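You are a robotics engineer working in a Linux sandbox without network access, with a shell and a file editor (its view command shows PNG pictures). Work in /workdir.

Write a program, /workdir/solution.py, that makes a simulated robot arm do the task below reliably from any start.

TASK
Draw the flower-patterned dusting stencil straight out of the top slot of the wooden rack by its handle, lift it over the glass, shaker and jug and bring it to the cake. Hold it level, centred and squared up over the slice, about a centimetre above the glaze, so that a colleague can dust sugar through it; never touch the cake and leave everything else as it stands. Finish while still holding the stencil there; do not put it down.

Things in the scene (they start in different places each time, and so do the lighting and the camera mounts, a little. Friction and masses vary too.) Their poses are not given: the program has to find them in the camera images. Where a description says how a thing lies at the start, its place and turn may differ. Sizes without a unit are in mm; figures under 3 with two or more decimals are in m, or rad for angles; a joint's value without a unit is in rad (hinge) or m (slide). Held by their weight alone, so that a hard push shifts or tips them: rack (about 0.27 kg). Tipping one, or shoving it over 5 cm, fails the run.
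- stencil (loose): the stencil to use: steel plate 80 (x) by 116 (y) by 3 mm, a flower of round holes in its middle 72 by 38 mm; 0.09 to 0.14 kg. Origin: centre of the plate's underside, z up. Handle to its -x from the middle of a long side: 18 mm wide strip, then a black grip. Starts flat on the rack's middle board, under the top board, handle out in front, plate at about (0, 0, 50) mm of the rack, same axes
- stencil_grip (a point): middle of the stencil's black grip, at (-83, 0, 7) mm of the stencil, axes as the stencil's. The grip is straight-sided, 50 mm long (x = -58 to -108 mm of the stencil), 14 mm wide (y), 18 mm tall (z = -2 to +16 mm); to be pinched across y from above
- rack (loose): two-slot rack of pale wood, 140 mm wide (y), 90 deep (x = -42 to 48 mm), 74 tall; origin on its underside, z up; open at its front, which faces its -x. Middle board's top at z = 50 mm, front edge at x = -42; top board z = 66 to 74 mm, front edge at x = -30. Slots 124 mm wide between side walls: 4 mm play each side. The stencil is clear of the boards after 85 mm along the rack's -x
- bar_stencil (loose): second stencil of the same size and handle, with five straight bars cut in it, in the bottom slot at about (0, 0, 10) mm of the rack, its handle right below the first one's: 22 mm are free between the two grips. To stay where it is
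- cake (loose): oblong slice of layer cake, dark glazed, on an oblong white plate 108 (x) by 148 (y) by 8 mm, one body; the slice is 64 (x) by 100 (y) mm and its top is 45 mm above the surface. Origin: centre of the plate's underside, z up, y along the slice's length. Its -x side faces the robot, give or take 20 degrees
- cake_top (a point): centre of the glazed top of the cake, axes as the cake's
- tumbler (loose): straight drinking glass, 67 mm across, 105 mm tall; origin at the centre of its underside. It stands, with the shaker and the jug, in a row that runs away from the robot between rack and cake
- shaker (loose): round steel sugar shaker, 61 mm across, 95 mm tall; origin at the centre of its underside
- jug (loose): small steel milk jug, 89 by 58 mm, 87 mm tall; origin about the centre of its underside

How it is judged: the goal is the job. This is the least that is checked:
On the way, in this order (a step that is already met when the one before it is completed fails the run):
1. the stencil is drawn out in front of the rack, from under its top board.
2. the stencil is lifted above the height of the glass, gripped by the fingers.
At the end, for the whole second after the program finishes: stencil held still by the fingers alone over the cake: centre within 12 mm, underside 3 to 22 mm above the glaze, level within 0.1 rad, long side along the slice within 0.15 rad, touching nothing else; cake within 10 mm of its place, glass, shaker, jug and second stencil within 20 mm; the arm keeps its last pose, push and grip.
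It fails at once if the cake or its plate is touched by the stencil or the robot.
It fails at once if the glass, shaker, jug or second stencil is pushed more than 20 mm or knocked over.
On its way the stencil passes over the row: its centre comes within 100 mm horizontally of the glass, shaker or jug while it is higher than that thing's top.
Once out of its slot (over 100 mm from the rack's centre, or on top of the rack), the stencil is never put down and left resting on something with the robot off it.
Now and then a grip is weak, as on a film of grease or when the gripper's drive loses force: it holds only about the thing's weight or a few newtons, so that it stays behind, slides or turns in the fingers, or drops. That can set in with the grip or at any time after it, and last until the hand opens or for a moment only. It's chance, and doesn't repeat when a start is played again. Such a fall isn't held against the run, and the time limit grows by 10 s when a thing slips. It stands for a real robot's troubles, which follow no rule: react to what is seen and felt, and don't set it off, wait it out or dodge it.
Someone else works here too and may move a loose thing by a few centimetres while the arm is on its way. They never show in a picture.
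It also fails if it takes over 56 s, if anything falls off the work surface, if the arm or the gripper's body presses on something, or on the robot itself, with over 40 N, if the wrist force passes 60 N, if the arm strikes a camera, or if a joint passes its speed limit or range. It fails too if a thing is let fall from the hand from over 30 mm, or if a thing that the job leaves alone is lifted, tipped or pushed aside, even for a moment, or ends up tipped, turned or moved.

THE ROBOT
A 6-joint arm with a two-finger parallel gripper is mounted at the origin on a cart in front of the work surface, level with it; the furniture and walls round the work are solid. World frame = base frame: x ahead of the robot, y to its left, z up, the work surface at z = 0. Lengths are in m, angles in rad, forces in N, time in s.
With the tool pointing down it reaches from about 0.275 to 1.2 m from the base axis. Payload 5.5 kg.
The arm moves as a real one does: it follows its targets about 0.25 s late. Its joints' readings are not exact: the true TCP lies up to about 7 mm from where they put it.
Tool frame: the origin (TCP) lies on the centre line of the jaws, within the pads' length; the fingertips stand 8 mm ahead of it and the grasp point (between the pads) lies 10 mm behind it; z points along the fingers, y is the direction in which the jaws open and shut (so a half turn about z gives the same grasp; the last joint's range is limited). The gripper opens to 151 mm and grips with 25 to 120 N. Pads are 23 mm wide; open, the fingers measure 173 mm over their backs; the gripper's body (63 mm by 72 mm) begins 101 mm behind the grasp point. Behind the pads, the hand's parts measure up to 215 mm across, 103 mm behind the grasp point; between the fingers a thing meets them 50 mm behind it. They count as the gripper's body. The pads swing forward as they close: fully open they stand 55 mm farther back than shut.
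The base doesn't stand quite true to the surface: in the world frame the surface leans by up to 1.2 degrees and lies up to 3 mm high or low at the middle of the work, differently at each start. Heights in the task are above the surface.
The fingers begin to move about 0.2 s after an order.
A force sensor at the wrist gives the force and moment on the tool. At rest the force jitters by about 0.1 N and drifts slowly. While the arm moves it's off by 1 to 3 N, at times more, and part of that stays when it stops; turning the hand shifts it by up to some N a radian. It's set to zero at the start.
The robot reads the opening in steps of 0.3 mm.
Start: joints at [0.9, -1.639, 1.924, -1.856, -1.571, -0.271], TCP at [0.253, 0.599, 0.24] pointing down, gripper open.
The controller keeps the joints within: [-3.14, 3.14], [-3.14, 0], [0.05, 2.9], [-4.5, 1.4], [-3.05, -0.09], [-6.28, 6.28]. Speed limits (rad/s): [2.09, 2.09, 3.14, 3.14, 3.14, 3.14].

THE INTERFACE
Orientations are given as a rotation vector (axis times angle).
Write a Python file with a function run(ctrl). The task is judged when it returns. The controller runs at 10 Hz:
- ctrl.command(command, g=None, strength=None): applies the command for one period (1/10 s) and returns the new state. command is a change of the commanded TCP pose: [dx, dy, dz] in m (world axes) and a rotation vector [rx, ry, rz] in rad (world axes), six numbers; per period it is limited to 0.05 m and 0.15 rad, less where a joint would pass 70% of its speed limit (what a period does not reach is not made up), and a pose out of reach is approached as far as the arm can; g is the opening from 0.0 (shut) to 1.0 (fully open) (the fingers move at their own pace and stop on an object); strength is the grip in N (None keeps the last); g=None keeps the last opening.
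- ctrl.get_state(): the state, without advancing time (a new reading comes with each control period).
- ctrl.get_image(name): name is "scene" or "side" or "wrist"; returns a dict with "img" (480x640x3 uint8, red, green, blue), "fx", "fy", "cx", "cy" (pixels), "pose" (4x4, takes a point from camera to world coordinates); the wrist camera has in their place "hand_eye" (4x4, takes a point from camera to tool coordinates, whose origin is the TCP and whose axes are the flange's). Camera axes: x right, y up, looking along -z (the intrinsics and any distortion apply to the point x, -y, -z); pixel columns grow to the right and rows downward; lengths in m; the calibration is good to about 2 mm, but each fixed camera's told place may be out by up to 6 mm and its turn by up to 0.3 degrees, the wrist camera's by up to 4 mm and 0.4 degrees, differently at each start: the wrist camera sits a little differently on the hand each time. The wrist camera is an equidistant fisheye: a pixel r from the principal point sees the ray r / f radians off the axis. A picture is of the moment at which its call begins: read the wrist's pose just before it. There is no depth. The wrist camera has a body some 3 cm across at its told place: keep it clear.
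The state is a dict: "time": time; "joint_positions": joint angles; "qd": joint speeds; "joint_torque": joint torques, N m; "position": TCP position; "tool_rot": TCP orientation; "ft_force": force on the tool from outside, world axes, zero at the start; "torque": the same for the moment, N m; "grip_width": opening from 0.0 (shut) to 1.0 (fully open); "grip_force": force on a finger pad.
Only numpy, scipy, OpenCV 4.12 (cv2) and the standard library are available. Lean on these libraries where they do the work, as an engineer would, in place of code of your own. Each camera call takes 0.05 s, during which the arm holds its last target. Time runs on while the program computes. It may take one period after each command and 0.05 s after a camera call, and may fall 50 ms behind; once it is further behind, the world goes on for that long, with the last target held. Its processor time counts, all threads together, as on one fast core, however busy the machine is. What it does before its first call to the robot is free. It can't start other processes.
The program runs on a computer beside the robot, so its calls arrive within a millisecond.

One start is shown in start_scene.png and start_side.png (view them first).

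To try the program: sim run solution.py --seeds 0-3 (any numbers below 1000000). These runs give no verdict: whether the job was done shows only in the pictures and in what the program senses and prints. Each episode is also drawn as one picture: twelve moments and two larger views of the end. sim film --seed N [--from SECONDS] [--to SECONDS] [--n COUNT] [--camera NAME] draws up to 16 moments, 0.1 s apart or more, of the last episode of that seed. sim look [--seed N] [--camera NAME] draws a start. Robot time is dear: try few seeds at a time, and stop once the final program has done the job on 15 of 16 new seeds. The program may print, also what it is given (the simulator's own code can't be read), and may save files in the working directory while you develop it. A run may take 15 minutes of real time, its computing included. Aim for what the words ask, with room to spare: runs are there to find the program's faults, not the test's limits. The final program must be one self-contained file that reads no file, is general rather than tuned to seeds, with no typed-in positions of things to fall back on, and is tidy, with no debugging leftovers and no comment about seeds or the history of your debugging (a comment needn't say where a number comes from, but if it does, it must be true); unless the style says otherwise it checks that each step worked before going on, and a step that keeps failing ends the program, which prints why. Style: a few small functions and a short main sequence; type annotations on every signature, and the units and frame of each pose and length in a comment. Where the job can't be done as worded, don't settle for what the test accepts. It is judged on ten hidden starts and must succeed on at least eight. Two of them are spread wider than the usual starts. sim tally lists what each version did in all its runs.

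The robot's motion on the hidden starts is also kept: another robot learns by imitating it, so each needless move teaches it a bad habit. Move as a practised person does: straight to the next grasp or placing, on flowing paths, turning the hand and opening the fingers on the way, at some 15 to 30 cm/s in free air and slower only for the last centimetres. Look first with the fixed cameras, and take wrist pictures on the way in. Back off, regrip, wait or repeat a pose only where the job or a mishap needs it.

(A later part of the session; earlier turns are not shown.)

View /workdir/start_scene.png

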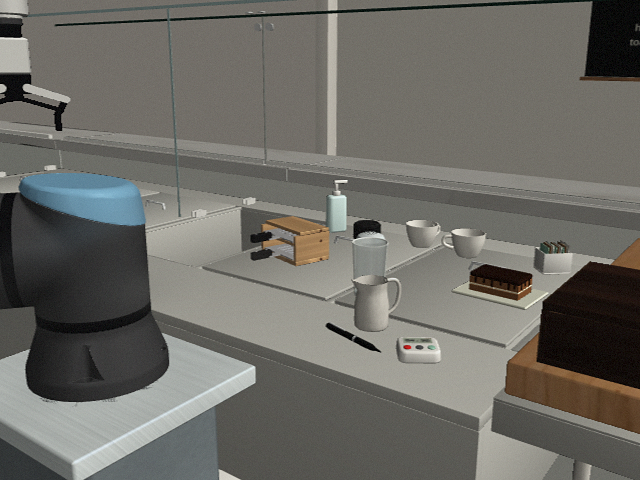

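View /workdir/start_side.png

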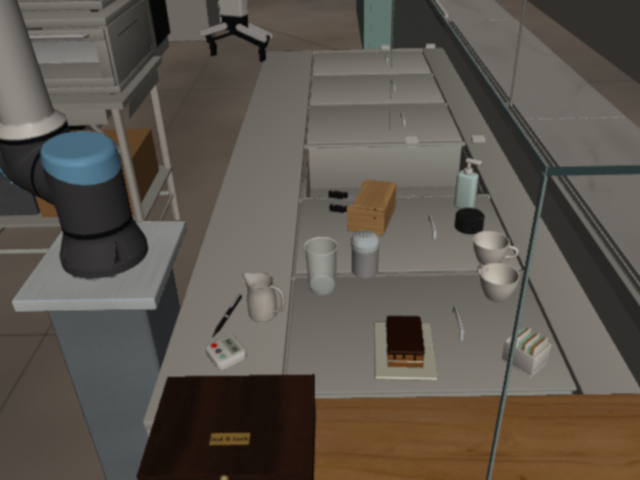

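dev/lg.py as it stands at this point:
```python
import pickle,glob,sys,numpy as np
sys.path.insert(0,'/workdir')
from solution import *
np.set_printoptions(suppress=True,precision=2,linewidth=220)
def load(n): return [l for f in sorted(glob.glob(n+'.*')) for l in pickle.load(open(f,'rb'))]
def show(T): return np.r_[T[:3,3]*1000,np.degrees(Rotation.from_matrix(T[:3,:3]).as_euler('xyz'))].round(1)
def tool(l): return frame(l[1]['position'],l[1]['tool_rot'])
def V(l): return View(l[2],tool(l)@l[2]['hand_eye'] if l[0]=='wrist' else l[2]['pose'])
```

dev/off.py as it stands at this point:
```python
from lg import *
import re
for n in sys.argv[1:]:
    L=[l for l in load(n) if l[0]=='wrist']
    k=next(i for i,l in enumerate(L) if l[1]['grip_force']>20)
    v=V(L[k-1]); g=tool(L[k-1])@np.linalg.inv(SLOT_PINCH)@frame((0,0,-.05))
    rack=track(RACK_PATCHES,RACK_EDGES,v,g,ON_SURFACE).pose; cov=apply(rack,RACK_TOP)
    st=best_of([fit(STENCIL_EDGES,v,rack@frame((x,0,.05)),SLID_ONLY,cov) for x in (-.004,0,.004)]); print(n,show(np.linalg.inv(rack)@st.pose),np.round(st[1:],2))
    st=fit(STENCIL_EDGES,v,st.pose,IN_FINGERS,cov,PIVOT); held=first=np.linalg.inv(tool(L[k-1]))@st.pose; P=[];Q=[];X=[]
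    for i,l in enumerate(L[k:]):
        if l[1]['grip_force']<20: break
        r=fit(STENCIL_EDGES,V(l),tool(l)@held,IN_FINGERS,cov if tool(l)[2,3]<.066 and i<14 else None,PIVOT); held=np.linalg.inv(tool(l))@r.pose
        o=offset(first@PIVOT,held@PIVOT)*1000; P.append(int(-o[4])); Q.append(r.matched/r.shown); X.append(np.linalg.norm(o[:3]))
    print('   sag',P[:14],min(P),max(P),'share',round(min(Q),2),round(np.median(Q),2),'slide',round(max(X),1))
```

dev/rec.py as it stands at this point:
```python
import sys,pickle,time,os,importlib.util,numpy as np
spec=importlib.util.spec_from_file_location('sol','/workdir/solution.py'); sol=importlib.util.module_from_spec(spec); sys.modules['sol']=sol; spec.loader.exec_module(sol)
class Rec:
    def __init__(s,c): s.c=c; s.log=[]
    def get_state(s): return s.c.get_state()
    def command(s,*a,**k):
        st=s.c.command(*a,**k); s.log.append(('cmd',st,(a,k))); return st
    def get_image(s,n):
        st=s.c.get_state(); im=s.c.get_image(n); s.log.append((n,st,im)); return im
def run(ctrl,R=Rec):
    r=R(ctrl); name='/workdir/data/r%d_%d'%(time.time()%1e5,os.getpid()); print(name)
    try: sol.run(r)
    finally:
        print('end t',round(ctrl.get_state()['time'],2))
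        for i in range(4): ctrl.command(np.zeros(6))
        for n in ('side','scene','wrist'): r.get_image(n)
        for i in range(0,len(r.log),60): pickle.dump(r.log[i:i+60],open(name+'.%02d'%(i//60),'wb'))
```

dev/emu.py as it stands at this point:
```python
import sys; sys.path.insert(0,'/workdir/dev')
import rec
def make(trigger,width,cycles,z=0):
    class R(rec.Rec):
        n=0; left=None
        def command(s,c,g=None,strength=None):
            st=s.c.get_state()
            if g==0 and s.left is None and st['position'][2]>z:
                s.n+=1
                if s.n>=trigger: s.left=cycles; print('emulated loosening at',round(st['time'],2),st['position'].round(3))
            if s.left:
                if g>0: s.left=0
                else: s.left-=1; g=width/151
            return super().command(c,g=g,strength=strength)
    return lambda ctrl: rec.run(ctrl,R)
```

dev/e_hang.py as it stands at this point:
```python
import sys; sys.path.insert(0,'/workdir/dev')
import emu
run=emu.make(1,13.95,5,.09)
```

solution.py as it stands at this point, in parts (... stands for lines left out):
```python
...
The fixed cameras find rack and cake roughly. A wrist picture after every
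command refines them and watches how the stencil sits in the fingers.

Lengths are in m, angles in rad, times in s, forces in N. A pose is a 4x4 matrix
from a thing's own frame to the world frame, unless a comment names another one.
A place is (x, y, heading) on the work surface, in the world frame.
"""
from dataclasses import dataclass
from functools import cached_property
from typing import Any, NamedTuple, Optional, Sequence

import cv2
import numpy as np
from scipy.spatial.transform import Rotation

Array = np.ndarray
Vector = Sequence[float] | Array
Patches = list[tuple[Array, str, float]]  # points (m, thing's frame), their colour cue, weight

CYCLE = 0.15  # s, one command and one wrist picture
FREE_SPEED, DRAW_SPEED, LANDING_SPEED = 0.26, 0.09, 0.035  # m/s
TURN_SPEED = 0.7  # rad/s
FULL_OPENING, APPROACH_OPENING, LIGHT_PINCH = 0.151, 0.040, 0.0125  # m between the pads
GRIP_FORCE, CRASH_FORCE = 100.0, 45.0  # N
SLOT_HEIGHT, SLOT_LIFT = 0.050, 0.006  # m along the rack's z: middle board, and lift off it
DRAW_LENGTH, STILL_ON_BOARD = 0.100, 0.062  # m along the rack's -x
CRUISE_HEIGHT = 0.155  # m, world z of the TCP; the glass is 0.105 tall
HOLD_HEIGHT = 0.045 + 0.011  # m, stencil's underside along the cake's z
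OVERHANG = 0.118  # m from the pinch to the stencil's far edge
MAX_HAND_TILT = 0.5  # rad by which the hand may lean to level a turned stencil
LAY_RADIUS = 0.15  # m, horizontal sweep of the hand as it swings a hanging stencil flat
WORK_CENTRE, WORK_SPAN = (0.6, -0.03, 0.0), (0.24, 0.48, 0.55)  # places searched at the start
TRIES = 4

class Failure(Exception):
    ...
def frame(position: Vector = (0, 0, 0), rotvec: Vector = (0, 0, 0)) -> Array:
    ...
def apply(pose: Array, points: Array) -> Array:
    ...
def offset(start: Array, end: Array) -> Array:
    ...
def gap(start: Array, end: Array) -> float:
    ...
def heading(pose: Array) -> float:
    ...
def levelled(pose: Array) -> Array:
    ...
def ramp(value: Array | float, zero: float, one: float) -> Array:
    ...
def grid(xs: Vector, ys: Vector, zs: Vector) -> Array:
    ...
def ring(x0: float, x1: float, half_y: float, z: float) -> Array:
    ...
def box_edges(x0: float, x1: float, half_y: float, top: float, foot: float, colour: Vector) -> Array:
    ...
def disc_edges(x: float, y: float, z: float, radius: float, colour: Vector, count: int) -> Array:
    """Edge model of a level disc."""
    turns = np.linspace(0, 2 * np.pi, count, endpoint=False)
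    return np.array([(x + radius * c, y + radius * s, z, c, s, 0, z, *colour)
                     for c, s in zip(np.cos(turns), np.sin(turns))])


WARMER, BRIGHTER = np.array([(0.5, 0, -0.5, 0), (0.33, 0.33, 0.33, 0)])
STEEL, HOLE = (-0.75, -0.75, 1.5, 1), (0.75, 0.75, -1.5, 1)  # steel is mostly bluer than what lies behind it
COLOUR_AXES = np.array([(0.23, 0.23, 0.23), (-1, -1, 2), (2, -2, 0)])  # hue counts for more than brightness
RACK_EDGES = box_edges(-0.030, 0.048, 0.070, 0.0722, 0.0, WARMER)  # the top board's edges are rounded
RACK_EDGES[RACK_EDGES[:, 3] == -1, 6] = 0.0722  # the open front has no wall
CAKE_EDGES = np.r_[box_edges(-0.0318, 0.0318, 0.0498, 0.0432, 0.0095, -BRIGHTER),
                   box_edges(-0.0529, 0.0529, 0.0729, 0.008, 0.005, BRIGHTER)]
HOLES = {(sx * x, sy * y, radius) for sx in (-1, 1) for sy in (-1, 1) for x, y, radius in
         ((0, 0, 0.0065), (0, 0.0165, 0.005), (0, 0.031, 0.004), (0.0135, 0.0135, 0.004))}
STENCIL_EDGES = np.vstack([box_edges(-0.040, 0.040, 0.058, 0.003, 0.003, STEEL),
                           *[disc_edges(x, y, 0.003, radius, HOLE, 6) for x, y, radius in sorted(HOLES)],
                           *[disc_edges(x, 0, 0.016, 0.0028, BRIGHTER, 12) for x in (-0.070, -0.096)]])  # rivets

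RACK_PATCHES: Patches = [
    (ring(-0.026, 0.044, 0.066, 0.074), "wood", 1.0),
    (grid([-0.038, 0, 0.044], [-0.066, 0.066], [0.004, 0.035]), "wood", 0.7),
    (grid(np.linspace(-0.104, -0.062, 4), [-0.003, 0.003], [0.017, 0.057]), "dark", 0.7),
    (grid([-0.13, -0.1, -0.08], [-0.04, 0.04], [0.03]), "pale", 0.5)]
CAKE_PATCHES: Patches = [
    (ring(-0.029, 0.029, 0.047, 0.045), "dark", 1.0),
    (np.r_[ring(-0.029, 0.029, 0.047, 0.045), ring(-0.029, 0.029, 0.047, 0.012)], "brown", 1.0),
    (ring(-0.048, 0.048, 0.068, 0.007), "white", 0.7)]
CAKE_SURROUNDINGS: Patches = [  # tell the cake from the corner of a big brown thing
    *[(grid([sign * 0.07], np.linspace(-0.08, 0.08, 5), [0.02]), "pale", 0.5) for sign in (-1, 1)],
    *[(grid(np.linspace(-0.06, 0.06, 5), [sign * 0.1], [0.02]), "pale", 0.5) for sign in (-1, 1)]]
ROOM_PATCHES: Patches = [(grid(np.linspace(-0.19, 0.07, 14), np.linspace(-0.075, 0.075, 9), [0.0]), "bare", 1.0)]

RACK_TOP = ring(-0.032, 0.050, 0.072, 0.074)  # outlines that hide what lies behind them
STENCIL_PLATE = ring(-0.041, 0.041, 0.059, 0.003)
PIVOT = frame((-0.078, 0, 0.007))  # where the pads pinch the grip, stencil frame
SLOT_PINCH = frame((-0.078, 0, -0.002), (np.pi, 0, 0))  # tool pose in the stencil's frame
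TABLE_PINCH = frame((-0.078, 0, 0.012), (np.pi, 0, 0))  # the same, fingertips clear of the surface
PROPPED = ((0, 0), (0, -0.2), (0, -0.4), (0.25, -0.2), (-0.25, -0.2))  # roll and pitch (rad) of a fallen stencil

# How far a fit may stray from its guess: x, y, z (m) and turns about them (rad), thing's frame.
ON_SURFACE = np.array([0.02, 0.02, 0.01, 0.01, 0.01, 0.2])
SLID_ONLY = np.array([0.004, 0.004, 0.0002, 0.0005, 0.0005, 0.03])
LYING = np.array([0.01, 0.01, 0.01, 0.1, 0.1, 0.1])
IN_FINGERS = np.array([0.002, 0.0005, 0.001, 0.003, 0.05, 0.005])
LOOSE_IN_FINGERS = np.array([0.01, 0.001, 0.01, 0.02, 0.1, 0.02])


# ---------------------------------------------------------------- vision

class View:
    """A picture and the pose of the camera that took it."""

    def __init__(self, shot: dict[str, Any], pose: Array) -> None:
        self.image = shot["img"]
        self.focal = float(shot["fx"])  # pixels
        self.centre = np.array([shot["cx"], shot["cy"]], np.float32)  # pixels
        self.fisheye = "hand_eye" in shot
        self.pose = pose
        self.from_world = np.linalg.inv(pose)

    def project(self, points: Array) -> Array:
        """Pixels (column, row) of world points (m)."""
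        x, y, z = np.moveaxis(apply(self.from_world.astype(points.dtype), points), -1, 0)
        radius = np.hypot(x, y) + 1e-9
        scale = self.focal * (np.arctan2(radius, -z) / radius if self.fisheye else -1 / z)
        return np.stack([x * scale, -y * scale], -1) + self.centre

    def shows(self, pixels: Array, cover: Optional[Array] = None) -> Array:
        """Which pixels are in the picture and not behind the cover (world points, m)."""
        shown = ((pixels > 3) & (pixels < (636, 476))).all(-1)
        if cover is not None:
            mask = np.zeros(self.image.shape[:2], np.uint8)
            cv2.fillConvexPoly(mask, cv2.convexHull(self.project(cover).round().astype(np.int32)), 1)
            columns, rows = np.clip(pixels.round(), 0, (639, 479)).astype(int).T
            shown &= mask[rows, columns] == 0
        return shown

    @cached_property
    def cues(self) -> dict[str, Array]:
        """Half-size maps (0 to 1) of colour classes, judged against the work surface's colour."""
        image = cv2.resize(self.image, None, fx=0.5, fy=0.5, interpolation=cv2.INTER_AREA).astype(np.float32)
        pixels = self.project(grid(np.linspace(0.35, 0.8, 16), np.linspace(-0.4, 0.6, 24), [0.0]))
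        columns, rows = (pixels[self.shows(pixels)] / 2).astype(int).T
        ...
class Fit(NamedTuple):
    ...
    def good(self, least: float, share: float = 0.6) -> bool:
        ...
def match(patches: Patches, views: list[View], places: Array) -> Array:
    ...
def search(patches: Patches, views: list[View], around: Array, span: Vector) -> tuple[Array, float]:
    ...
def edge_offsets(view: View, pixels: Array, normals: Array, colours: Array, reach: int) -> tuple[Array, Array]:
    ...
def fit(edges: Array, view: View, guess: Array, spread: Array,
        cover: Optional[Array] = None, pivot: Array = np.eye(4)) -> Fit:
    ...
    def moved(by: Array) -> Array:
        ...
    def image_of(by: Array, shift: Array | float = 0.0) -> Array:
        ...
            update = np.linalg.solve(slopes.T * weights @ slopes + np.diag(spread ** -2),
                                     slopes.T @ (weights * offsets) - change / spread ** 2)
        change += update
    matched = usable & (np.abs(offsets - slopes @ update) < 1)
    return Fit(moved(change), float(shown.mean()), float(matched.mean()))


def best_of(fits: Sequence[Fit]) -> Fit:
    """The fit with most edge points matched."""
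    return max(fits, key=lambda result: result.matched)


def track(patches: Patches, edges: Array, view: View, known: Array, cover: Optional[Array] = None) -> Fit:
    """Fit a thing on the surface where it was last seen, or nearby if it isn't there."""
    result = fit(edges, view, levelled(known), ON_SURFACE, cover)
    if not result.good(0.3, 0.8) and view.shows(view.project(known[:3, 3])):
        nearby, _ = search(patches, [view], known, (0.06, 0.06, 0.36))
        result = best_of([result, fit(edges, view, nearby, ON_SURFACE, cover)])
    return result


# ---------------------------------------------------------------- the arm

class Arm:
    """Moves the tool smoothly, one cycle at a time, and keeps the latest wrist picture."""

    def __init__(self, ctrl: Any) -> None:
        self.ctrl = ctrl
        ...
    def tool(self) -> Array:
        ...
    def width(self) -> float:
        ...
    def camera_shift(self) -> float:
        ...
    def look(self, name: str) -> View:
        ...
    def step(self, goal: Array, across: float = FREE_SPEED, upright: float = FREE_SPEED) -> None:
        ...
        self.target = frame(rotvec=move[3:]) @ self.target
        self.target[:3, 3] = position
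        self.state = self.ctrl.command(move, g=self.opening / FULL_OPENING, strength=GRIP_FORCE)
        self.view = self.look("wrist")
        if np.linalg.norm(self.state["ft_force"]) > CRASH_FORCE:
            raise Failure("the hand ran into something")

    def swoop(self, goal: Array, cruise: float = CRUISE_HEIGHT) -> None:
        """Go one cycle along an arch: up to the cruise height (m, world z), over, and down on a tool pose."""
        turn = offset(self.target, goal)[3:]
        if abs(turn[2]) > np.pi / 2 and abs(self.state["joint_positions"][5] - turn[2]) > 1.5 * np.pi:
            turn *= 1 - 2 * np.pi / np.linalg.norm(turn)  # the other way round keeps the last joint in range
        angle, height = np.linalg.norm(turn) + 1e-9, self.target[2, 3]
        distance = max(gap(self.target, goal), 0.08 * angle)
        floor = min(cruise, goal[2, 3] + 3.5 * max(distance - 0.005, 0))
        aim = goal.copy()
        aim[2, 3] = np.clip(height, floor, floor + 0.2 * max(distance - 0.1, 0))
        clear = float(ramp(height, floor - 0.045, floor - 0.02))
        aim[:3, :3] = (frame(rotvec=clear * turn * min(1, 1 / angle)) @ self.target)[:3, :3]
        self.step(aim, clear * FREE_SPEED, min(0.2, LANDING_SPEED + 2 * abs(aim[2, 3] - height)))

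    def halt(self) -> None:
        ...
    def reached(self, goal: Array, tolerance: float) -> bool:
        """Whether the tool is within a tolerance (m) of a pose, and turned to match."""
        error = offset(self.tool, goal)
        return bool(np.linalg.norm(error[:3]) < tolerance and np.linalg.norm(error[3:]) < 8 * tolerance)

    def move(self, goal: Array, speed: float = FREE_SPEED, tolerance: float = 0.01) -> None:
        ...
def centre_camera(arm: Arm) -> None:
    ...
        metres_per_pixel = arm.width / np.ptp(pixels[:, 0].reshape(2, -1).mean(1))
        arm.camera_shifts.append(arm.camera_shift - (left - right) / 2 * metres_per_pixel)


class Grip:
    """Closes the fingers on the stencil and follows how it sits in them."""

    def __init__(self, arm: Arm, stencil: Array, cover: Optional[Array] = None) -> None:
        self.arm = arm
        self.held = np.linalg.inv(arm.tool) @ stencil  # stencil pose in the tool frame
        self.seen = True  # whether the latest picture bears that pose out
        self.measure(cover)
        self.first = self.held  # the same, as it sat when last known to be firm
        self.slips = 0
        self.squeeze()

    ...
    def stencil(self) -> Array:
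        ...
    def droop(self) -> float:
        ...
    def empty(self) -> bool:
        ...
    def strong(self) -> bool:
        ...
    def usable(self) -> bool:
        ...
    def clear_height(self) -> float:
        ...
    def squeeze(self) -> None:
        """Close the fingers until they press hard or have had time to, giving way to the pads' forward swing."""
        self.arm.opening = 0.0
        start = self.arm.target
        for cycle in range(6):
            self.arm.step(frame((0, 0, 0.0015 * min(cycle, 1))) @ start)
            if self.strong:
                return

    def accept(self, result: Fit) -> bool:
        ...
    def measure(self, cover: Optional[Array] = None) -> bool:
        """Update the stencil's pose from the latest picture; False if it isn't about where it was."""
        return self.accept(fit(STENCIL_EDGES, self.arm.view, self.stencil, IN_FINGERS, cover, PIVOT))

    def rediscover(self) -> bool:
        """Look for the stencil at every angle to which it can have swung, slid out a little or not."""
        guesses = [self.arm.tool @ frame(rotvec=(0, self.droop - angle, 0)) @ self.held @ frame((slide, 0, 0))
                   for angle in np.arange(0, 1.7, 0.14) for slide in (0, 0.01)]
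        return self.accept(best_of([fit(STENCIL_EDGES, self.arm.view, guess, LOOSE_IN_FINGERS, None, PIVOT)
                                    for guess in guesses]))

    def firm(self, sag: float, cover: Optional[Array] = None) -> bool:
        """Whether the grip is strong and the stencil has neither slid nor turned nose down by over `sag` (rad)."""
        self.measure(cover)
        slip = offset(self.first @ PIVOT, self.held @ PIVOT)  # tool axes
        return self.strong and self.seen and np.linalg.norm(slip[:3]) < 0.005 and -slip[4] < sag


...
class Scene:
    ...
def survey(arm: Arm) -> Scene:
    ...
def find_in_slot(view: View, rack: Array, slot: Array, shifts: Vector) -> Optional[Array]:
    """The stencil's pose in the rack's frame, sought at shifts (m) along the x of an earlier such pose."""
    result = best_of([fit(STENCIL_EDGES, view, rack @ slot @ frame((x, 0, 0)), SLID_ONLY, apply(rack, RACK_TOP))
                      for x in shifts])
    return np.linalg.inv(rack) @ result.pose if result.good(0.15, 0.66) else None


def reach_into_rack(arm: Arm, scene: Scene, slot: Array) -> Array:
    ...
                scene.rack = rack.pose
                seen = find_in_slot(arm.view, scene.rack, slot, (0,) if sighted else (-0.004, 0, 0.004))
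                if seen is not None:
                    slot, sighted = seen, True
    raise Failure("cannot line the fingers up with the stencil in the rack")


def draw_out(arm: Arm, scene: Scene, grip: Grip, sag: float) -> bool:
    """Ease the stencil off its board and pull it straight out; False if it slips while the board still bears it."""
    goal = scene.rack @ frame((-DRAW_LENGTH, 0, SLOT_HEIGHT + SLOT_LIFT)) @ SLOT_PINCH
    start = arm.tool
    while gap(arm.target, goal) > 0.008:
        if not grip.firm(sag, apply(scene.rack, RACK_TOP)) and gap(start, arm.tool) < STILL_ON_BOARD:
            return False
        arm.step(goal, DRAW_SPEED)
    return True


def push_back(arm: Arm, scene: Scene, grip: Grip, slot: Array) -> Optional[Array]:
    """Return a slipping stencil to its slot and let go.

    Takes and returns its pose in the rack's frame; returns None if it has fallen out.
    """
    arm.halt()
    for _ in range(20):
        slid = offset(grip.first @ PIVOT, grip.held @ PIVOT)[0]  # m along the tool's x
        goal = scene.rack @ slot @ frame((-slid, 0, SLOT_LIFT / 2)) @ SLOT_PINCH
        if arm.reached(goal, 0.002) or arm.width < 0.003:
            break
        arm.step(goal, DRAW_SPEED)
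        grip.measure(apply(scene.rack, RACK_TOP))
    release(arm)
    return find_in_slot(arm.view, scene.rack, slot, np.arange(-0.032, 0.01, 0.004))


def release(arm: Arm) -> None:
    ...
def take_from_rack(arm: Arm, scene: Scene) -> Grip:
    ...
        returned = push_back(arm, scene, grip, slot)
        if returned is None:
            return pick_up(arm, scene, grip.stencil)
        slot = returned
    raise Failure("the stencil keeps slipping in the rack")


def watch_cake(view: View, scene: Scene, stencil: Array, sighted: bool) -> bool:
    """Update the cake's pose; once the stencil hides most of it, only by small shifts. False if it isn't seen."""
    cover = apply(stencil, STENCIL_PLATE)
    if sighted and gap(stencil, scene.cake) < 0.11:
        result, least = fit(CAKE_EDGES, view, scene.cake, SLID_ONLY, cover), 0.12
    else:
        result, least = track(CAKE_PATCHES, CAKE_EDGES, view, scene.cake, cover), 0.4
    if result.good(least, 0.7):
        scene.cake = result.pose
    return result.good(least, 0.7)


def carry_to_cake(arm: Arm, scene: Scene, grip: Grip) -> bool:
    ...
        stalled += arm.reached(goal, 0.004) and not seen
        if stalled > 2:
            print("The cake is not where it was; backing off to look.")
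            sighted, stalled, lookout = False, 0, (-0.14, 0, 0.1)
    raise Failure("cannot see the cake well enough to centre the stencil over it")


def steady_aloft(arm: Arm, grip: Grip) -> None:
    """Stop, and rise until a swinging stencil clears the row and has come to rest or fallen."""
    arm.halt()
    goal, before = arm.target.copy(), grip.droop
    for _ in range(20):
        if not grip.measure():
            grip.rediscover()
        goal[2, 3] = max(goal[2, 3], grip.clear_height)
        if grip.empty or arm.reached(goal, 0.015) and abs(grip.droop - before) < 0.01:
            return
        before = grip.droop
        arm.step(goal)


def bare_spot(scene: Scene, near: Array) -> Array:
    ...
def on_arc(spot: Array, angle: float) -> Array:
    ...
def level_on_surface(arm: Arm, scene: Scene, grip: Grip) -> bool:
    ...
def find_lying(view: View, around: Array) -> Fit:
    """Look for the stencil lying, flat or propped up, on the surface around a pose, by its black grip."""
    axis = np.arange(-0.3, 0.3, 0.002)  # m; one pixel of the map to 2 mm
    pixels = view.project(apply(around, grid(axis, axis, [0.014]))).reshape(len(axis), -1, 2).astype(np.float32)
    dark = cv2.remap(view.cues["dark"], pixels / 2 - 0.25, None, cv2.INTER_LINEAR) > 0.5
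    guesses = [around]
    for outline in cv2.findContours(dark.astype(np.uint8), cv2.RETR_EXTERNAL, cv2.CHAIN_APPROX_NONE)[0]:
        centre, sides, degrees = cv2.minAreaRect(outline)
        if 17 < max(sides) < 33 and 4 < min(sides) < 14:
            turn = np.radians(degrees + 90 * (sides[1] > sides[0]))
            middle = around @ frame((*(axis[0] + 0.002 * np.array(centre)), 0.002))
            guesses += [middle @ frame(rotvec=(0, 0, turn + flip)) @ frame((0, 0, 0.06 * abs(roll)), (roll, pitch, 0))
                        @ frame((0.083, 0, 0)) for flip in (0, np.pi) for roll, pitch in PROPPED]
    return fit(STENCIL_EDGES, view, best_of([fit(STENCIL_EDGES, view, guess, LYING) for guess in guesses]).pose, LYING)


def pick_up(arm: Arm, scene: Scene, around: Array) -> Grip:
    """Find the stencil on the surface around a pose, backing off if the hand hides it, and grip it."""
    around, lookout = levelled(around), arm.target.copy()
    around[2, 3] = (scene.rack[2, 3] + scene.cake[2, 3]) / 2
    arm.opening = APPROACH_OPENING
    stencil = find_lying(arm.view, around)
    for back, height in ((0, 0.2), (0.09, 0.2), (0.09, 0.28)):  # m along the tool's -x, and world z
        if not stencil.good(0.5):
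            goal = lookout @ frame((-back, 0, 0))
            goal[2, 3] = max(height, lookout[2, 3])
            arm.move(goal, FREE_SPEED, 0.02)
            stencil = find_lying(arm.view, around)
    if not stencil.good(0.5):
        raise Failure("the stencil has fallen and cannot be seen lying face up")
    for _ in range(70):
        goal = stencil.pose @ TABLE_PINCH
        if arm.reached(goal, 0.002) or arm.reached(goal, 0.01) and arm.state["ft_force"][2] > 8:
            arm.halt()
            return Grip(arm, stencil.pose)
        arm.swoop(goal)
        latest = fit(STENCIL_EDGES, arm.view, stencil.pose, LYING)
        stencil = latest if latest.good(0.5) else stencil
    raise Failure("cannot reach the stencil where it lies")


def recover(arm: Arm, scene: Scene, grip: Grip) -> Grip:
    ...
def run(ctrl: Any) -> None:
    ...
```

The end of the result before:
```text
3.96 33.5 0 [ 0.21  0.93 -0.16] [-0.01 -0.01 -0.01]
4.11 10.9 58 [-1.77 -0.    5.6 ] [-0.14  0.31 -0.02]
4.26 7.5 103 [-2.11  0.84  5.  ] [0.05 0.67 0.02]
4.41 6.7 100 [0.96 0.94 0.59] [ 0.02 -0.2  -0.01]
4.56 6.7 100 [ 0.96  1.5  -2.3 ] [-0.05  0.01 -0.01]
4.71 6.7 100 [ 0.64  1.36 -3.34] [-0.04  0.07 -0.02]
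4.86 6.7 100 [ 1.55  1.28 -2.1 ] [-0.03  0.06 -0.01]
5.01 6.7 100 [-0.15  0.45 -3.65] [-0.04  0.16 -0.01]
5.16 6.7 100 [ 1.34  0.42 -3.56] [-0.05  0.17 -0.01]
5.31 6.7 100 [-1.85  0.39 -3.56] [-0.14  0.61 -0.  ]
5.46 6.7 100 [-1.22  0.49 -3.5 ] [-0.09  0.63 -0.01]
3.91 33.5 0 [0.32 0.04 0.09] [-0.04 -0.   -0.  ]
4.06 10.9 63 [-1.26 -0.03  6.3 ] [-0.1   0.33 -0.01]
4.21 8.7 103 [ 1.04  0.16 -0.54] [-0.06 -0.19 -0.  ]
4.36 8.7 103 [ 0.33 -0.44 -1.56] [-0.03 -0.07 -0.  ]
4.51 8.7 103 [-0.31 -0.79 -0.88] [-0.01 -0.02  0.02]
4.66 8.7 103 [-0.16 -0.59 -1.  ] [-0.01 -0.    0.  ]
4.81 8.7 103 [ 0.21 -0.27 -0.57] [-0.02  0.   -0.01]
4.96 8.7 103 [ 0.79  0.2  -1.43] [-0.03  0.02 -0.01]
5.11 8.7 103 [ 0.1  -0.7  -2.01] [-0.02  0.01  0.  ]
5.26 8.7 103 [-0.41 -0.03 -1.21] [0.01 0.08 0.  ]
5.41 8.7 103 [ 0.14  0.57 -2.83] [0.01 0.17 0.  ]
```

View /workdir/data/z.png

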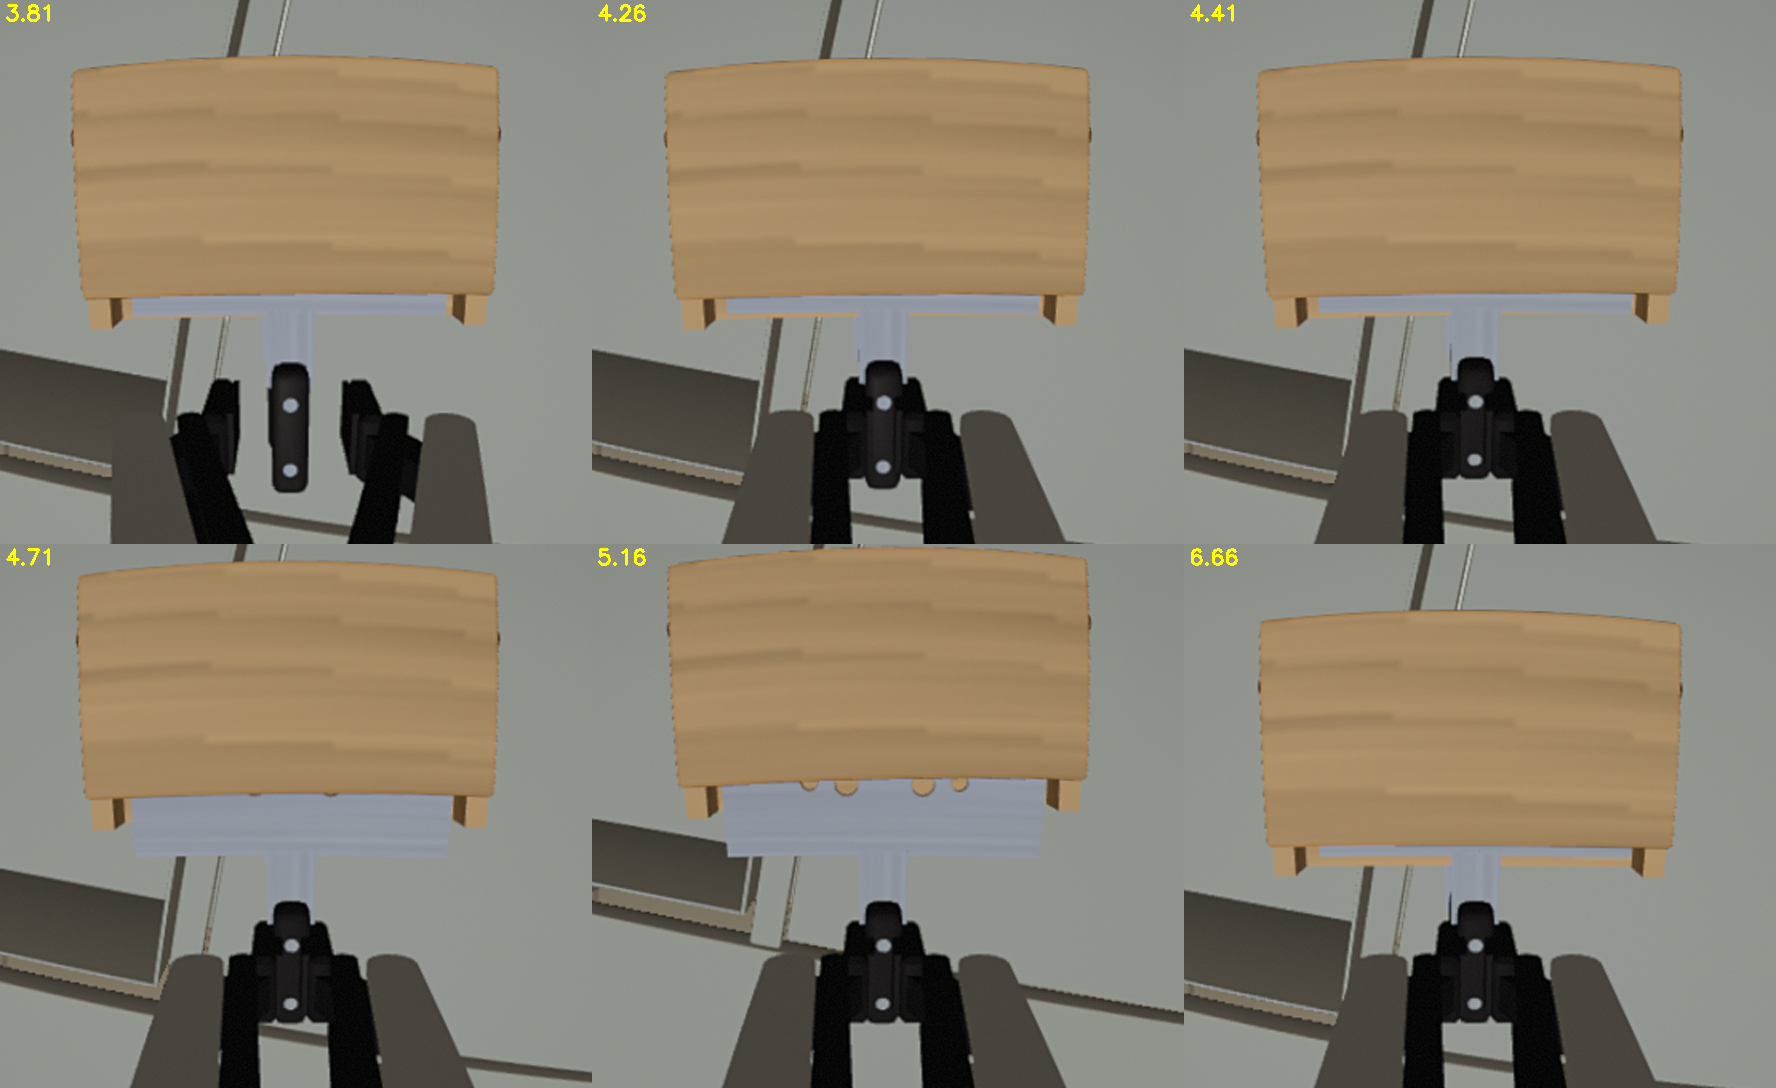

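```bash
cd /workdir; cp solution.py dev/v2.py; python3 - <<'E'
s=open('solution.py').read()
def rep(a,b):
    global s
    assert s.count(a)==1,(s.count(a),a); s=s.replace(a,b)
def between(x,y,new):
    global s
    a=s.index(x); b=s.index(y); s=s[:a]+new+s[b:]
rep("from dataclasses import dataclass\n","from copy import copy\nfrom dataclasses import dataclass\n")
rep("from typing import Any, NamedTuple","from typing import Any, Callable, NamedTuple")
between("    def shows(","    @cached_property",'''    def behind(self, outline: Array) -> "View":
        """The same view, less what an outline (world points, m) hides."""
        view = copy(self)
        view.hidden = cv2.fillConvexPoly(self.hidden.copy(),
                                         cv2.convexHull(self.project(outline).round().astype(np.int32)), 1)
        return view

    def shows(self, pixels: Array) -> Array:
        """Which pixels are inside the picture and not hidden."""
        columns, rows = np.clip(pixels.round(), 0, (639, 479)).astype(int).T
        return ((pixels > 3) & (pixels < (636, 476))).all(-1) & (self.hidden[rows, columns] == 0)

''')
rep('''        self.from_world = np.linalg.inv(pose)
''','''        self.from_world = np.linalg.inv(pose)
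        self.hidden = np.zeros(self.image.shape[:2], np.uint8)
''')
between("def fit(","def best_of",'''def edge_equations(edges: Array, view: View, moved: Callable[[Array], Array], change: Array,
                   reach: int) -> tuple[Array, ...]:
    """For each edge point of the pose moved(change): offset (pixels), its slopes in `change`, shown, found."""
    pose, points, outward = moved(change), edges[:, :3].copy(), edges[:, 3:6]
    wall_seen = ((apply(np.linalg.inv(pose), view.pose[:3, 3]) - points) * outward).sum(1) > 0
    points[wall_seen, 2] = edges[wall_seen, 6]
    pixels = view.project(apply(pose, points))
    along = view.project(apply(pose, points + 1e-3 * np.cross(outward, (0, 0, 1)))) - pixels
    normals = along[:, ::-1] * (1, -1) / np.linalg.norm(along, axis=1)[:, None]
    normals *= np.sign(((view.project(apply(pose, points + 1e-3 * outward)) - pixels) * normals).sum(1))[:, None]
    offsets, contrast = edge_offsets(view, pixels, normals, edges[:, 7:], reach)
    slopes = np.stack([((view.project(apply(moved(change + nudge), points)) - pixels) * normals).sum(1) / 1e-4
                       for nudge in np.eye(6) * 1e-4], 1)
    shown = view.shows(pixels)
    return offsets, slopes, shown, shown & (contrast > 5)


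def fit(edges: Array, views: list[View], guess: Array, spread: Array, pivot: Array = np.eye(4)) -> Fit:
    """Move a guessed pose, turning it about a pivot in its own frame, until its edges meet the pictures'."""
    change, unpivot = np.zeros(6), np.linalg.inv(pivot)

    def moved(by: Array) -> Array:
        return guess @ pivot @ frame(by[:3], by[3:]) @ unpivot

    for reach in (8, 4, 3):
        equations = [edge_equations(edges, view, moved, change, reach) for view in views]
        offsets, slopes, shown, found = map(np.concatenate, zip(*equations))
        update = np.zeros(6)
        for scale in (reach, reach / 2, 1, 0.7, 0.7):  # pixels; ever stricter with outliers
            weights = found / (1 + ((offsets - slopes @ update) / scale) ** 2) ** 2
            update = np.linalg.solve(slopes.T * weights @ slopes + np.diag(spread ** -2),
                                     slopes.T @ (weights * offsets) - change / spread ** 2)
        change = change + update
    matched = found & (np.abs(offsets - slopes @ update) < 1)
    return Fit(moved(change), float(shown.mean()), float(matched.mean()))


''')
between("def track(","# ---------------------------------------------------------------- the arm",'''def track(patches: Patches, edges: Array, view: View, known: Array) -> Fit:
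    """Fit a thing on the surface where it was last seen, or nearby if it isn't there."""
    result = fit(edges, [view], levelled(known), ON_SURFACE)
    if not result.good(0.15, 0.8) and view.shows(view.project(known[:3, 3])):
        nearby, _ = search(patches, [view], known, (0.06, 0.06, 0.36))
        result = best_of([result, fit(edges, [view], nearby, ON_SURFACE)])
    return result


''')
# grip
rep("def __init__(self, arm: Arm, stencil: Array, cover: Optional[Array] = None) -> None:\n        self.arm = arm\n","def __init__(self, arm: Arm, stencil: Array, cover: Optional[Array] = None) -> None:\n        self.arm = arm\n")
rep('''        return self.accept(fit(STENCIL_EDGES, self.arm.view, self.stencil, IN_FINGERS, cover, PIVOT))''',
'''        view = self.arm.view if cover is None else self.arm.view.behind(cover)
        return self.accept(fit(STENCIL_EDGES, [view], self.stencil, IN_FINGERS, PIVOT))''')
rep('''        return self.accept(best_of([fit(STENCIL_EDGES, self.arm.view, guess, LOOSE_IN_FINGERS, None, PIVOT)
                                    for guess in guesses]))''','''        rough = best_of([fit(STENCIL_EDGES, [self.arm.view], guess, LOOSE_IN_FINGERS, PIVOT) for guess in guesses])
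        return self.accept(fit(STENCIL_EDGES, [self.arm.view], rough.pose, LOOSE_IN_FINGERS, PIVOT))''')
rep('''    result = best_of([fit(STENCIL_EDGES, view, rack @ slot @ frame((x, 0, 0)), SLID_ONLY, apply(rack, RACK_TOP))
                      for x in shifts])''','''    views = [view.behind(apply(rack, RACK_TOP))]
    result = best_of([fit(STENCIL_EDGES, views, rack @ slot @ frame((x, 0, 0)), SLID_ONLY) for x in shifts])''')
rep('''    return fit(STENCIL_EDGES, view, best_of([fit(STENCIL_EDGES, view, guess, LYING) for guess in guesses]).pose, LYING)''',
'''    rough = best_of([fit(STENCIL_EDGES, [view], guess, LYING) for guess in guesses])
    return fit(STENCIL_EDGES, [view], rough.pose, LYING)''')
rep("fit(STENCIL_EDGES, arm.view, stencil.pose, LYING)","fit(STENCIL_EDGES, [arm.view], stencil.pose, LYING)")
between("def watch_cake(","def steady_aloft",'''def watch_cake(view: View, scene: Scene, sightings: list[tuple[View, float]]) -> bool:
    """Refine the cake's pose from a view and the earlier ones, kept with their matched shares; False if unseen."""
    result = track(CAKE_PATCHES, CAKE_EDGES, view, scene.cake)
    if not result.good(0.2, 0.65):
        return False
    if not sightings or gap(result.pose, scene.cake) > 0.01:  # it has been moved
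        scene.cake = result.pose
        sightings.clear()
    sightings.append((view, result.matched))
    scene.cake = fit(CAKE_EDGES, [seen for seen, _ in sightings[-6:]], levelled(scene.cake), ON_SURFACE).pose
    return True


def check_rim(view: View, scene: Scene) -> bool:
    """Trim the cake's place by what shows of it round the stencil; False if that isn't where it should be."""
    result = fit(CAKE_EDGES, [view], scene.cake, SLID_ONLY)
    if result.good(0.12, 0.7):
        scene.cake = result.pose
    return result.good(0.12, 0.7)


def carry_to_cake(arm: Arm, scene: Scene, grip: Grip) -> bool:
    """Lift the stencil over the row and lower it into place above the cake; False if it slips."""
    sightings: list[tuple[View, float]] = []
    lookout, stalled = (0, 0, 0.1), 0  # m from the hold, cake's axes: where to head until the cake is measured
    for _ in range(130):
        measured = sum(share for _, share in sightings) > 0.9
        hold = scene.cake @ frame((0, 0, HOLD_HEIGHT))
        goal = (hold if measured else hold @ frame(lookout)) @ np.linalg.inv(grip.held)
        arm.swoop(goal)
        if not grip.firm(0.05):
            return False
        view = arm.view.behind(apply(grip.stencil, STENCIL_PLATE))
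        landing = measured and gap(grip.stencil, scene.cake) < 0.04
        seen = check_rim(view, scene) if landing else watch_cake(view, scene, sightings)
        if landing and seen and arm.reached(goal, 0.002) and gap(grip.stencil, scene.cake) < 0.003:
            return True
        stalled += arm.reached(goal, 0.004) and not seen
        if stalled > 2:
            print("The cake is not where it was; backing off to look.")
            sightings, lookout, stalled = [], (-0.14, 0, 0.1), 0
    raise Failure("cannot see the cake well enough to centre the stencil over it")


''')
rep("floor = min(cruise, goal[2, 3] + 3.5 * max(distance - 0.005, 0))","floor = max(goal[2, 3], min(CRUISE_HEIGHT, goal[2, 3] + 3.5 * (distance - 0.005)))")
rep("def swoop(self, goal: Array, cruise: float = CRUISE_HEIGHT)","def swoop(self, goal: Array)")
rep("up to the cruise height (m, world z), over","up to the cruise height, over")
rep('''        """Whether the tool is within a tolerance (m) of a pose, and turned to match."""
        error = offset(self.tool, goal)
        return bool(np.linalg.norm(error[:3]) < tolerance and np.linalg.norm(error[3:]) < 8 * tolerance)''',
'''        """Whether tool and target are within a tolerance (m) of a pose, and turned to match."""
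        errors = np.array([offset(self.tool, goal), offset(self.target, goal)]) / (1, 1, 1, 8, 8, 8)
        return bool(np.linalg.norm(errors.reshape(4, 3), axis=1).max() < tolerance)''')
between("def draw_out(","def push_back",'''def draws_freely(arm: Arm, scene: Scene, grip: Grip, sag: float) -> bool:
    """Whether the stencil follows the fingers, to within a sag (rad), and the rack stays behind."""
    rack = fit(RACK_EDGES, [arm.view], scene.rack, SLID_ONLY)
    return grip.firm(sag, apply(scene.rack, RACK_TOP)) and rack.good(0.2) and gap(rack.pose, scene.rack) < 0.003


def draw_out(arm: Arm, scene: Scene, grip: Grip, sag: float) -> bool:
    """Ease the stencil off its board and pull it straight out; False if it slips while the board can still bear it."""
    start = arm.tool
    lifted = frame((0, 0, SLOT_LIFT - PAD_SWING)) @ arm.target
    drawn = scene.rack @ frame((-DRAW_LENGTH, 0, SLOT_HEIGHT + SLOT_LIFT)) @ SLOT_PINCH
    goal = lifted
    for _ in range(30):
        if not draws_freely(arm, scene, grip, sag) and gap(start, arm.tool) < STILL_ON_BOARD:
            return False
        if gap(arm.target, drawn) < 0.008:
            return True
        if arm.reached(lifted, 0.003):
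            goal = drawn
        arm.step(goal, DRAW_SPEED)
    raise Failure("the arm cannot draw the stencil out")


''')
rep("frame((0, 0, 0.0015 * min(cycle, 1)))","frame((0, 0, PAD_SWING * min(cycle, 1)))")
rep("GRIP_FORCE, CRASH_FORCE = 100.0, 45.0  # N\n","PAD_SWING = 0.001  # m that the pads push along the tool's z as they tighten\nGRIP_FORCE, CRASH_FORCE = 60.0, 45.0  # N\n")
rep("CRUISE_HEIGHT = 0.155","CRUISE_HEIGHT = 0.165"); rep("0.045 + 0.011","0.045 + 0.012")
rep("IN_FINGERS = np.array([0.002, 0.0005, 0.001,","IN_FINGERS = np.array([0.003, 0.0005, 0.003,")
open('solution.py','w').write(s)
E
cat > dev/off.py <<'E'
from lg import *
for n in sys.argv[1:]:
    L=[l for l in load(n) if l[0]=='wrist']
    k=next(i for i,l in enumerate(L) if l[1]['grip_force']>20)
    v=V(L[k-1]); g=tool(L[k-1])@np.linalg.inv(SLOT_PINCH)@frame((0,0,-.05))
    rack=track(RACK_PATCHES,RACK_EDGES,v,g).pose; cov=apply(rack,RACK_TOP)
    st=rack@find_in_slot(v,rack,frame((0,0,.05)),(-.004,0,.004))
    st=fit(STENCIL_EDGES,[v.behind(cov)],st,IN_FINGERS,PIVOT); held=first=np.linalg.inv(tool(L[k-1]))@st.pose; P=[];Q=[];X=[];G=[]
    for i,l in enumerate(L[k:k+10]):
        if l[1]['grip_force']<10: break
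        r=fit(STENCIL_EDGES,[V(l).behind(cov)],tool(l)@held,IN_FINGERS,PIVOT); held=np.linalg.inv(tool(l))@r.pose
        q=fit(RACK_EDGES,[V(l)],rack,SLID_ONLY); G.append('%.1f/%.1f'%(gap(q.pose,rack)*1000,q.matched/q.shown))
        o=offset(first@PIVOT,held@PIVOT)*1000; P.append(int(-o[4])); Q.append(r.matched/r.shown); X.append(np.linalg.norm(o[:3]))
    print(n[-11:],'sag',P,'share',round(min(Q),2),'slide',np.round(X,1),'rack',max(G), G[-3:])
    # cake, multi-view
    ks=max(i for i,l in enumerate(L[:-1]) if tool(l)[2,3]<.07 and gap(tool(l),tool(L[-1]))>.1)
    S=fit(STENCIL_EDGES,[V(L[-1])],tool(L[-1])@np.linalg.inv(SLOT_PINCH),LOOSE_IN_FINGERS,PIVOT).pose
    held=np.linalg.inv(tool(L[-1]))@S; sc=Scene(rack,frame((*S[:2,3]+.01,0),(0,0,heading(S)+.1)),None); si=[]; Z=[]
    for l in L[ks:]:
        if gap(tool(l)@held,sc.cake)<.04: break
        if watch_cake(V(l).behind(apply(tool(l)@held,STENCIL_PLATE)),sc,si): Z.append((np.linalg.inv(sc.cake)@S)[2,3]*1000-45)
    print('       gap by joint fit',np.round(Z,1))
E
python3 dev/off.py $(grep -o '/workdir/data/r[0-9_]*' data/o.txt) data/r22273_1870 data/r22272_1872 data/r22332_1905 data/run_21805_1657
```

```text
r23523_2741 sag [-11, -23, -84, -134, -138, -138, -138, -138, -138, -136] share 0.51 slide [0.8 1.7 5.6 7.5 7.7 7.7 7.7 7.7 7.7 7.7] rack 2.5/1.0 ['0.4/0.2', '0.7/0.1', '1.0/0.2']
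       gap by joint fit [12.8 12.9 12.7 12.3 11.9 11.3 11.2 11.4 11.4]
r23523_2742 sag [-6, -82] share 0.87 slide [0.5 5.2] rack 0.1/1.0 ['0.0/1.0', '0.1/1.0']
       gap by joint fit [16.7 15.6 15.4 15.1 14.8 14.5 14.2 14.2 13.8 13.4 12.7]
r23524_2743 sag [-3, -4, 3, 9, 11, 12, 13, 11, 11, 9] share 0.92 slide [0.7 1.1 1.4 1.4 1.4 1.5 1.4 1.4 1.4 1.3] rack 0.7/1.0 ['0.3/0.9', '0.6/1.0', '0.7/1.0']
       gap by joint fit [31.7 11.7 11.3 11.1 11.2 11.3 11.3 11.3 11.2 11.2 11.  11. ]
r23524_2740 sag [-11, -11, -9, 6, 8, 10, 10, 12, 11, 12] share 0.92 slide [0.8 1.6 1.5 2.7 2.7 2.6 2.6 2.4 2.4 2.4] rack 1.8/0.9 ['0.8/0.9', '1.8/0.9', '0.2/1.0']
       gap by joint fit [15.6 15.9 16.  16.  16.1 16.1 16.  16.3]
r23580_2781 sag [-15, -24, -27, -14, -7, -8, -6, -6, -8, -8] share 0.92 slide [1.  1.6 1.4 2.1 2.2 2.3 2.3 2.2 2.2 2.2] rack 0.5/1.0 ['0.3/0.9', '0.4/0.9', '0.5/1.0']
       gap by joint fit [11.4 11.6 11.7 12.1 12.1 12.1 12.2 12.1 12.  11.7 11.8 12.2]
r23607_2790 sag [-10, -12, -12, 0, 6, 6, 2, 5, 3, 4] share 0.92 slide [0.6 1.2 1.2 1.4 1.5 1.6 1.8 1.5 1.7 1.6] rack 0.7/1.0 ['0.4/0.9', '0.5/0.9', '0.7/1.0']
       gap by joint fit [18.9 15.8 15.3 14.5 14.1 14.  13.5 13.2 13.1 12.5 11.9 11.5]
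r23641_2798 sag [-12, -22, -51, -83] share 0.69 slide [0.6 1.3 5.5 7.8] rack 0.7/1.0 ['0.1/1.0', '0.7/1.0', '0.7/1.0']
       gap by joint fit [ 9.1  9.5 11.6 11.4 11.3 11.2 11.1 11.3 11.2 11.1 10.9 10.9]
r23642_2801 sag [-9, -14, -16, -1, 2, 5, 4, 8, 8, 11] share 0.92 slide [0.6 1.2 1.3 1.6 1.7 1.6 1.6 1.2 1.2 1.1] rack 1.2/0.9 ['1.0/0.9', '1.2/0.9', '0.3/0.6']
       gap by joint fit [ 6.9  7.8 11.  12.9 13.2 12.2 11.9 11.7 11.4 11.2]
r22273_1870 sag [-6, -3, 7, 11, 13, 11, 10, 8, 4, 7] share 0.92 slide [0.4 0.7 0.8 0.7 0.6 0.8 0.8 0.9 0.8 0.8] rack 4.6/0.9 ['4.6/0.9', '0.5/1.0', '0.5/1.0']
       gap by joint fit [12.2 11.9 12.3 13.  13.2 13.4 13.  12.4 11.7 11.1 10.9 10.8 10.9]
r22272_1872 sag [-19, -25, -25, -19, -16, -9, -12, -13, -14, -15] share 0.92 slide [0.6 1.5 1.7 1.8 1.8 1.4 1.6 1.6 1.7 1.4] rack 3.4/0.9 ['0.4/0.9', '3.4/0.9', '0.4/1.0']
       gap by joint fit [14.8 13.6 12.7 11.7 11.1 10.8 10.5 10.2 10.1 10.1 10.1 10.1]
r22332_1905 sag [-16, -22, -12, -6, -7, -9, -7, -7, -6, -6] share 0.79 slide [0.8 1.2 1.3 1.5 1.7 1.8 1.5 1.5 1.5 1.4] rack 0.8/1.0 ['0.7/1.0', '0.7/1.0', '0.8/1.0']
       gap by joint fit [12.8 12.9 12.9 12.7 12.5 12.4 12.1 11.9 11.5 11.1 10.8 10.9 11.2]
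_21805_1657 sag [-4, 1, 20, 28, 34, 37, 35, 36, 72, 80] share 0.82 slide [1.  3.1 3.9 4.  4.1 3.8 3.9 3.9 6.5 6.2] rack 2.8/0.9 ['0.4/1.0', '0.5/1.0', '0.4/1.0']
       gap by joint fit [8.6 7.2 6.3 5.6 5.1 4.9 4.6 4.2 3.6 3.3 2.9 2.7 2.7]
```

```bash
cd /workdir; python3 - <<'E'
s=open('solution.py').read()
def rep(a,b):
    global s
    assert s.count(a)==1,(s.count(a),a); s=s.replace(a,b)
rep("rack.good(0.2) and gap(rack.pose, scene.rack) < 0.003","rack.good(0.2, 0.5) and gap(rack.pose, scene.rack) < 0.006")
rep("np.linalg.norm(slip[:3]) < 0.005 and -slip[4] < sag","np.linalg.norm(slip[:3]) < 0.005 and -sag < slip[4] < 0.06")
rep("neither slid nor turned nose down by over `sag` (rad)","not slid, reared up or sagged by over `sag` (rad)")
open('solution.py','w').write(s)
E
cat > dev/e_moved.py <<'E'
import sys; sys.path.insert(0,'/workdir/dev')
import rec; S=rec.sol
c0,r0=S.check_rim,S.reach_into_rack; n=[0]
def check(view,scene):
    n[0]+=1
    if n[0]==3: scene.cake=S.frame((.02,-.022,0))@scene.cake; print('belief shifted')
    return c0(view,scene)
def reach(arm,scene,slot):
    scene.rack=S.frame((-.03,.04,0))@scene.rack; scene.cake=S.frame((.035,.035,0))@scene.cake
    return r0(arm,scene,slot)
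S.check_rim=check; S.reach_into_rack=reach
run=rec.run
E
mk(){ echo "import sys; sys.path.insert(0,'/workdir/dev')
import emu
run=emu.make($2,$3,$4,$5)" > dev/e_$1.py; }
mk slot 4 14.2 999 0
rm data/o_*.txt; for m in moved:11 hang:0 slot:8 weak:12; do sim run dev/e_${m%:*}.py --seeds ${m#*:} > data/o_${m%:*}.txt & done; wait; cat data/o_*.txt | grep -v -e drawn -e printed -e '1 run'; python3 dev/sum.py data/o_*.txt
```

View /workdir/data/z1.png

```text
seed 0: ran (21.98 s, 0.23 s of it while the program computed)
  peaks (forces smoothed over 0.04 s; joint_speed as a share of its limit): {'wrist_N': 4.43, 'joint_speed': 0.39}
    /workdir/data/r23878_3063
    emulated loosening at 6.88 [0.483 0.137 0.098]
    The stencil has turned in the fingers; leaning the hand to keep it level.
    Holding the stencil over the cake.
    end t 20.13
seed 11: ran (17.09 s, 0.14 s of it while the program computed)
  peaks (forces smoothed over 0.04 s; joint_speed as a share of its limit): {'wrist_N': 4.15, 'joint_speed': 0.29}
    /workdir/data/r23878_3061
    belief shifted
    The cake is not where it was; backing off to look.
    Holding the stencil over the cake.
    end t 15.24
seed 8: ran (13.53 s, 0.18 s of it while the program computed)
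  peaks (forces smoothed over 0.04 s; joint_speed as a share of its limit): {'wrist_N': 4.23, 'joint_speed': 0.3}
    /workdir/data/r23878_3060
    emulated loosening at 4.28 [0.52  0.227 0.054]
    The stencil slips in the rack; gripping it again.
    Holding the stencil over the cake.
    end t 11.62
seed 12: ran (25.48 s, 0.13 s of it while the program computed)
  peaks (forces smoothed over 0.04 s; joint_speed as a share of its limit): {'wrist_N': 11.88, 'joint_speed': 0.38}
    /workdir/data/r23878_3058
    emulated loosening at 8.18 [ 0.479 -0.271  0.101]
    The stencil has slipped from the grip; picking it up again.
    Holding the stencil over the cake.
    end t 23.63
Traceback (most recent call last):
  File "/workdir/dev/sum.py", line 24, in <module>
    R=[final(n) for n in names]
       ~~~~~^^^
  File "/workdir/dev/sum.py", line 6, in final
    st=best_of([fit(STENCIL_EDGES,v,g,LOOSE_IN_FINGERS*[1,3,1,1,1,1],None,PIVOT) for g in gs]); st=fit(STENCIL_EDGES,v,st.pose,LOOSE_IN_FINGERS,None,PIVOT)
                ~~~^^^^^^^^^^^^^^^^^^^^^^^^^^^^^^^^^^^^^^^^^^^^^^^^^^^^^^^^^^^^^
TypeError: fit() takes from 4 to 5 positional arguments but 6 were given
```

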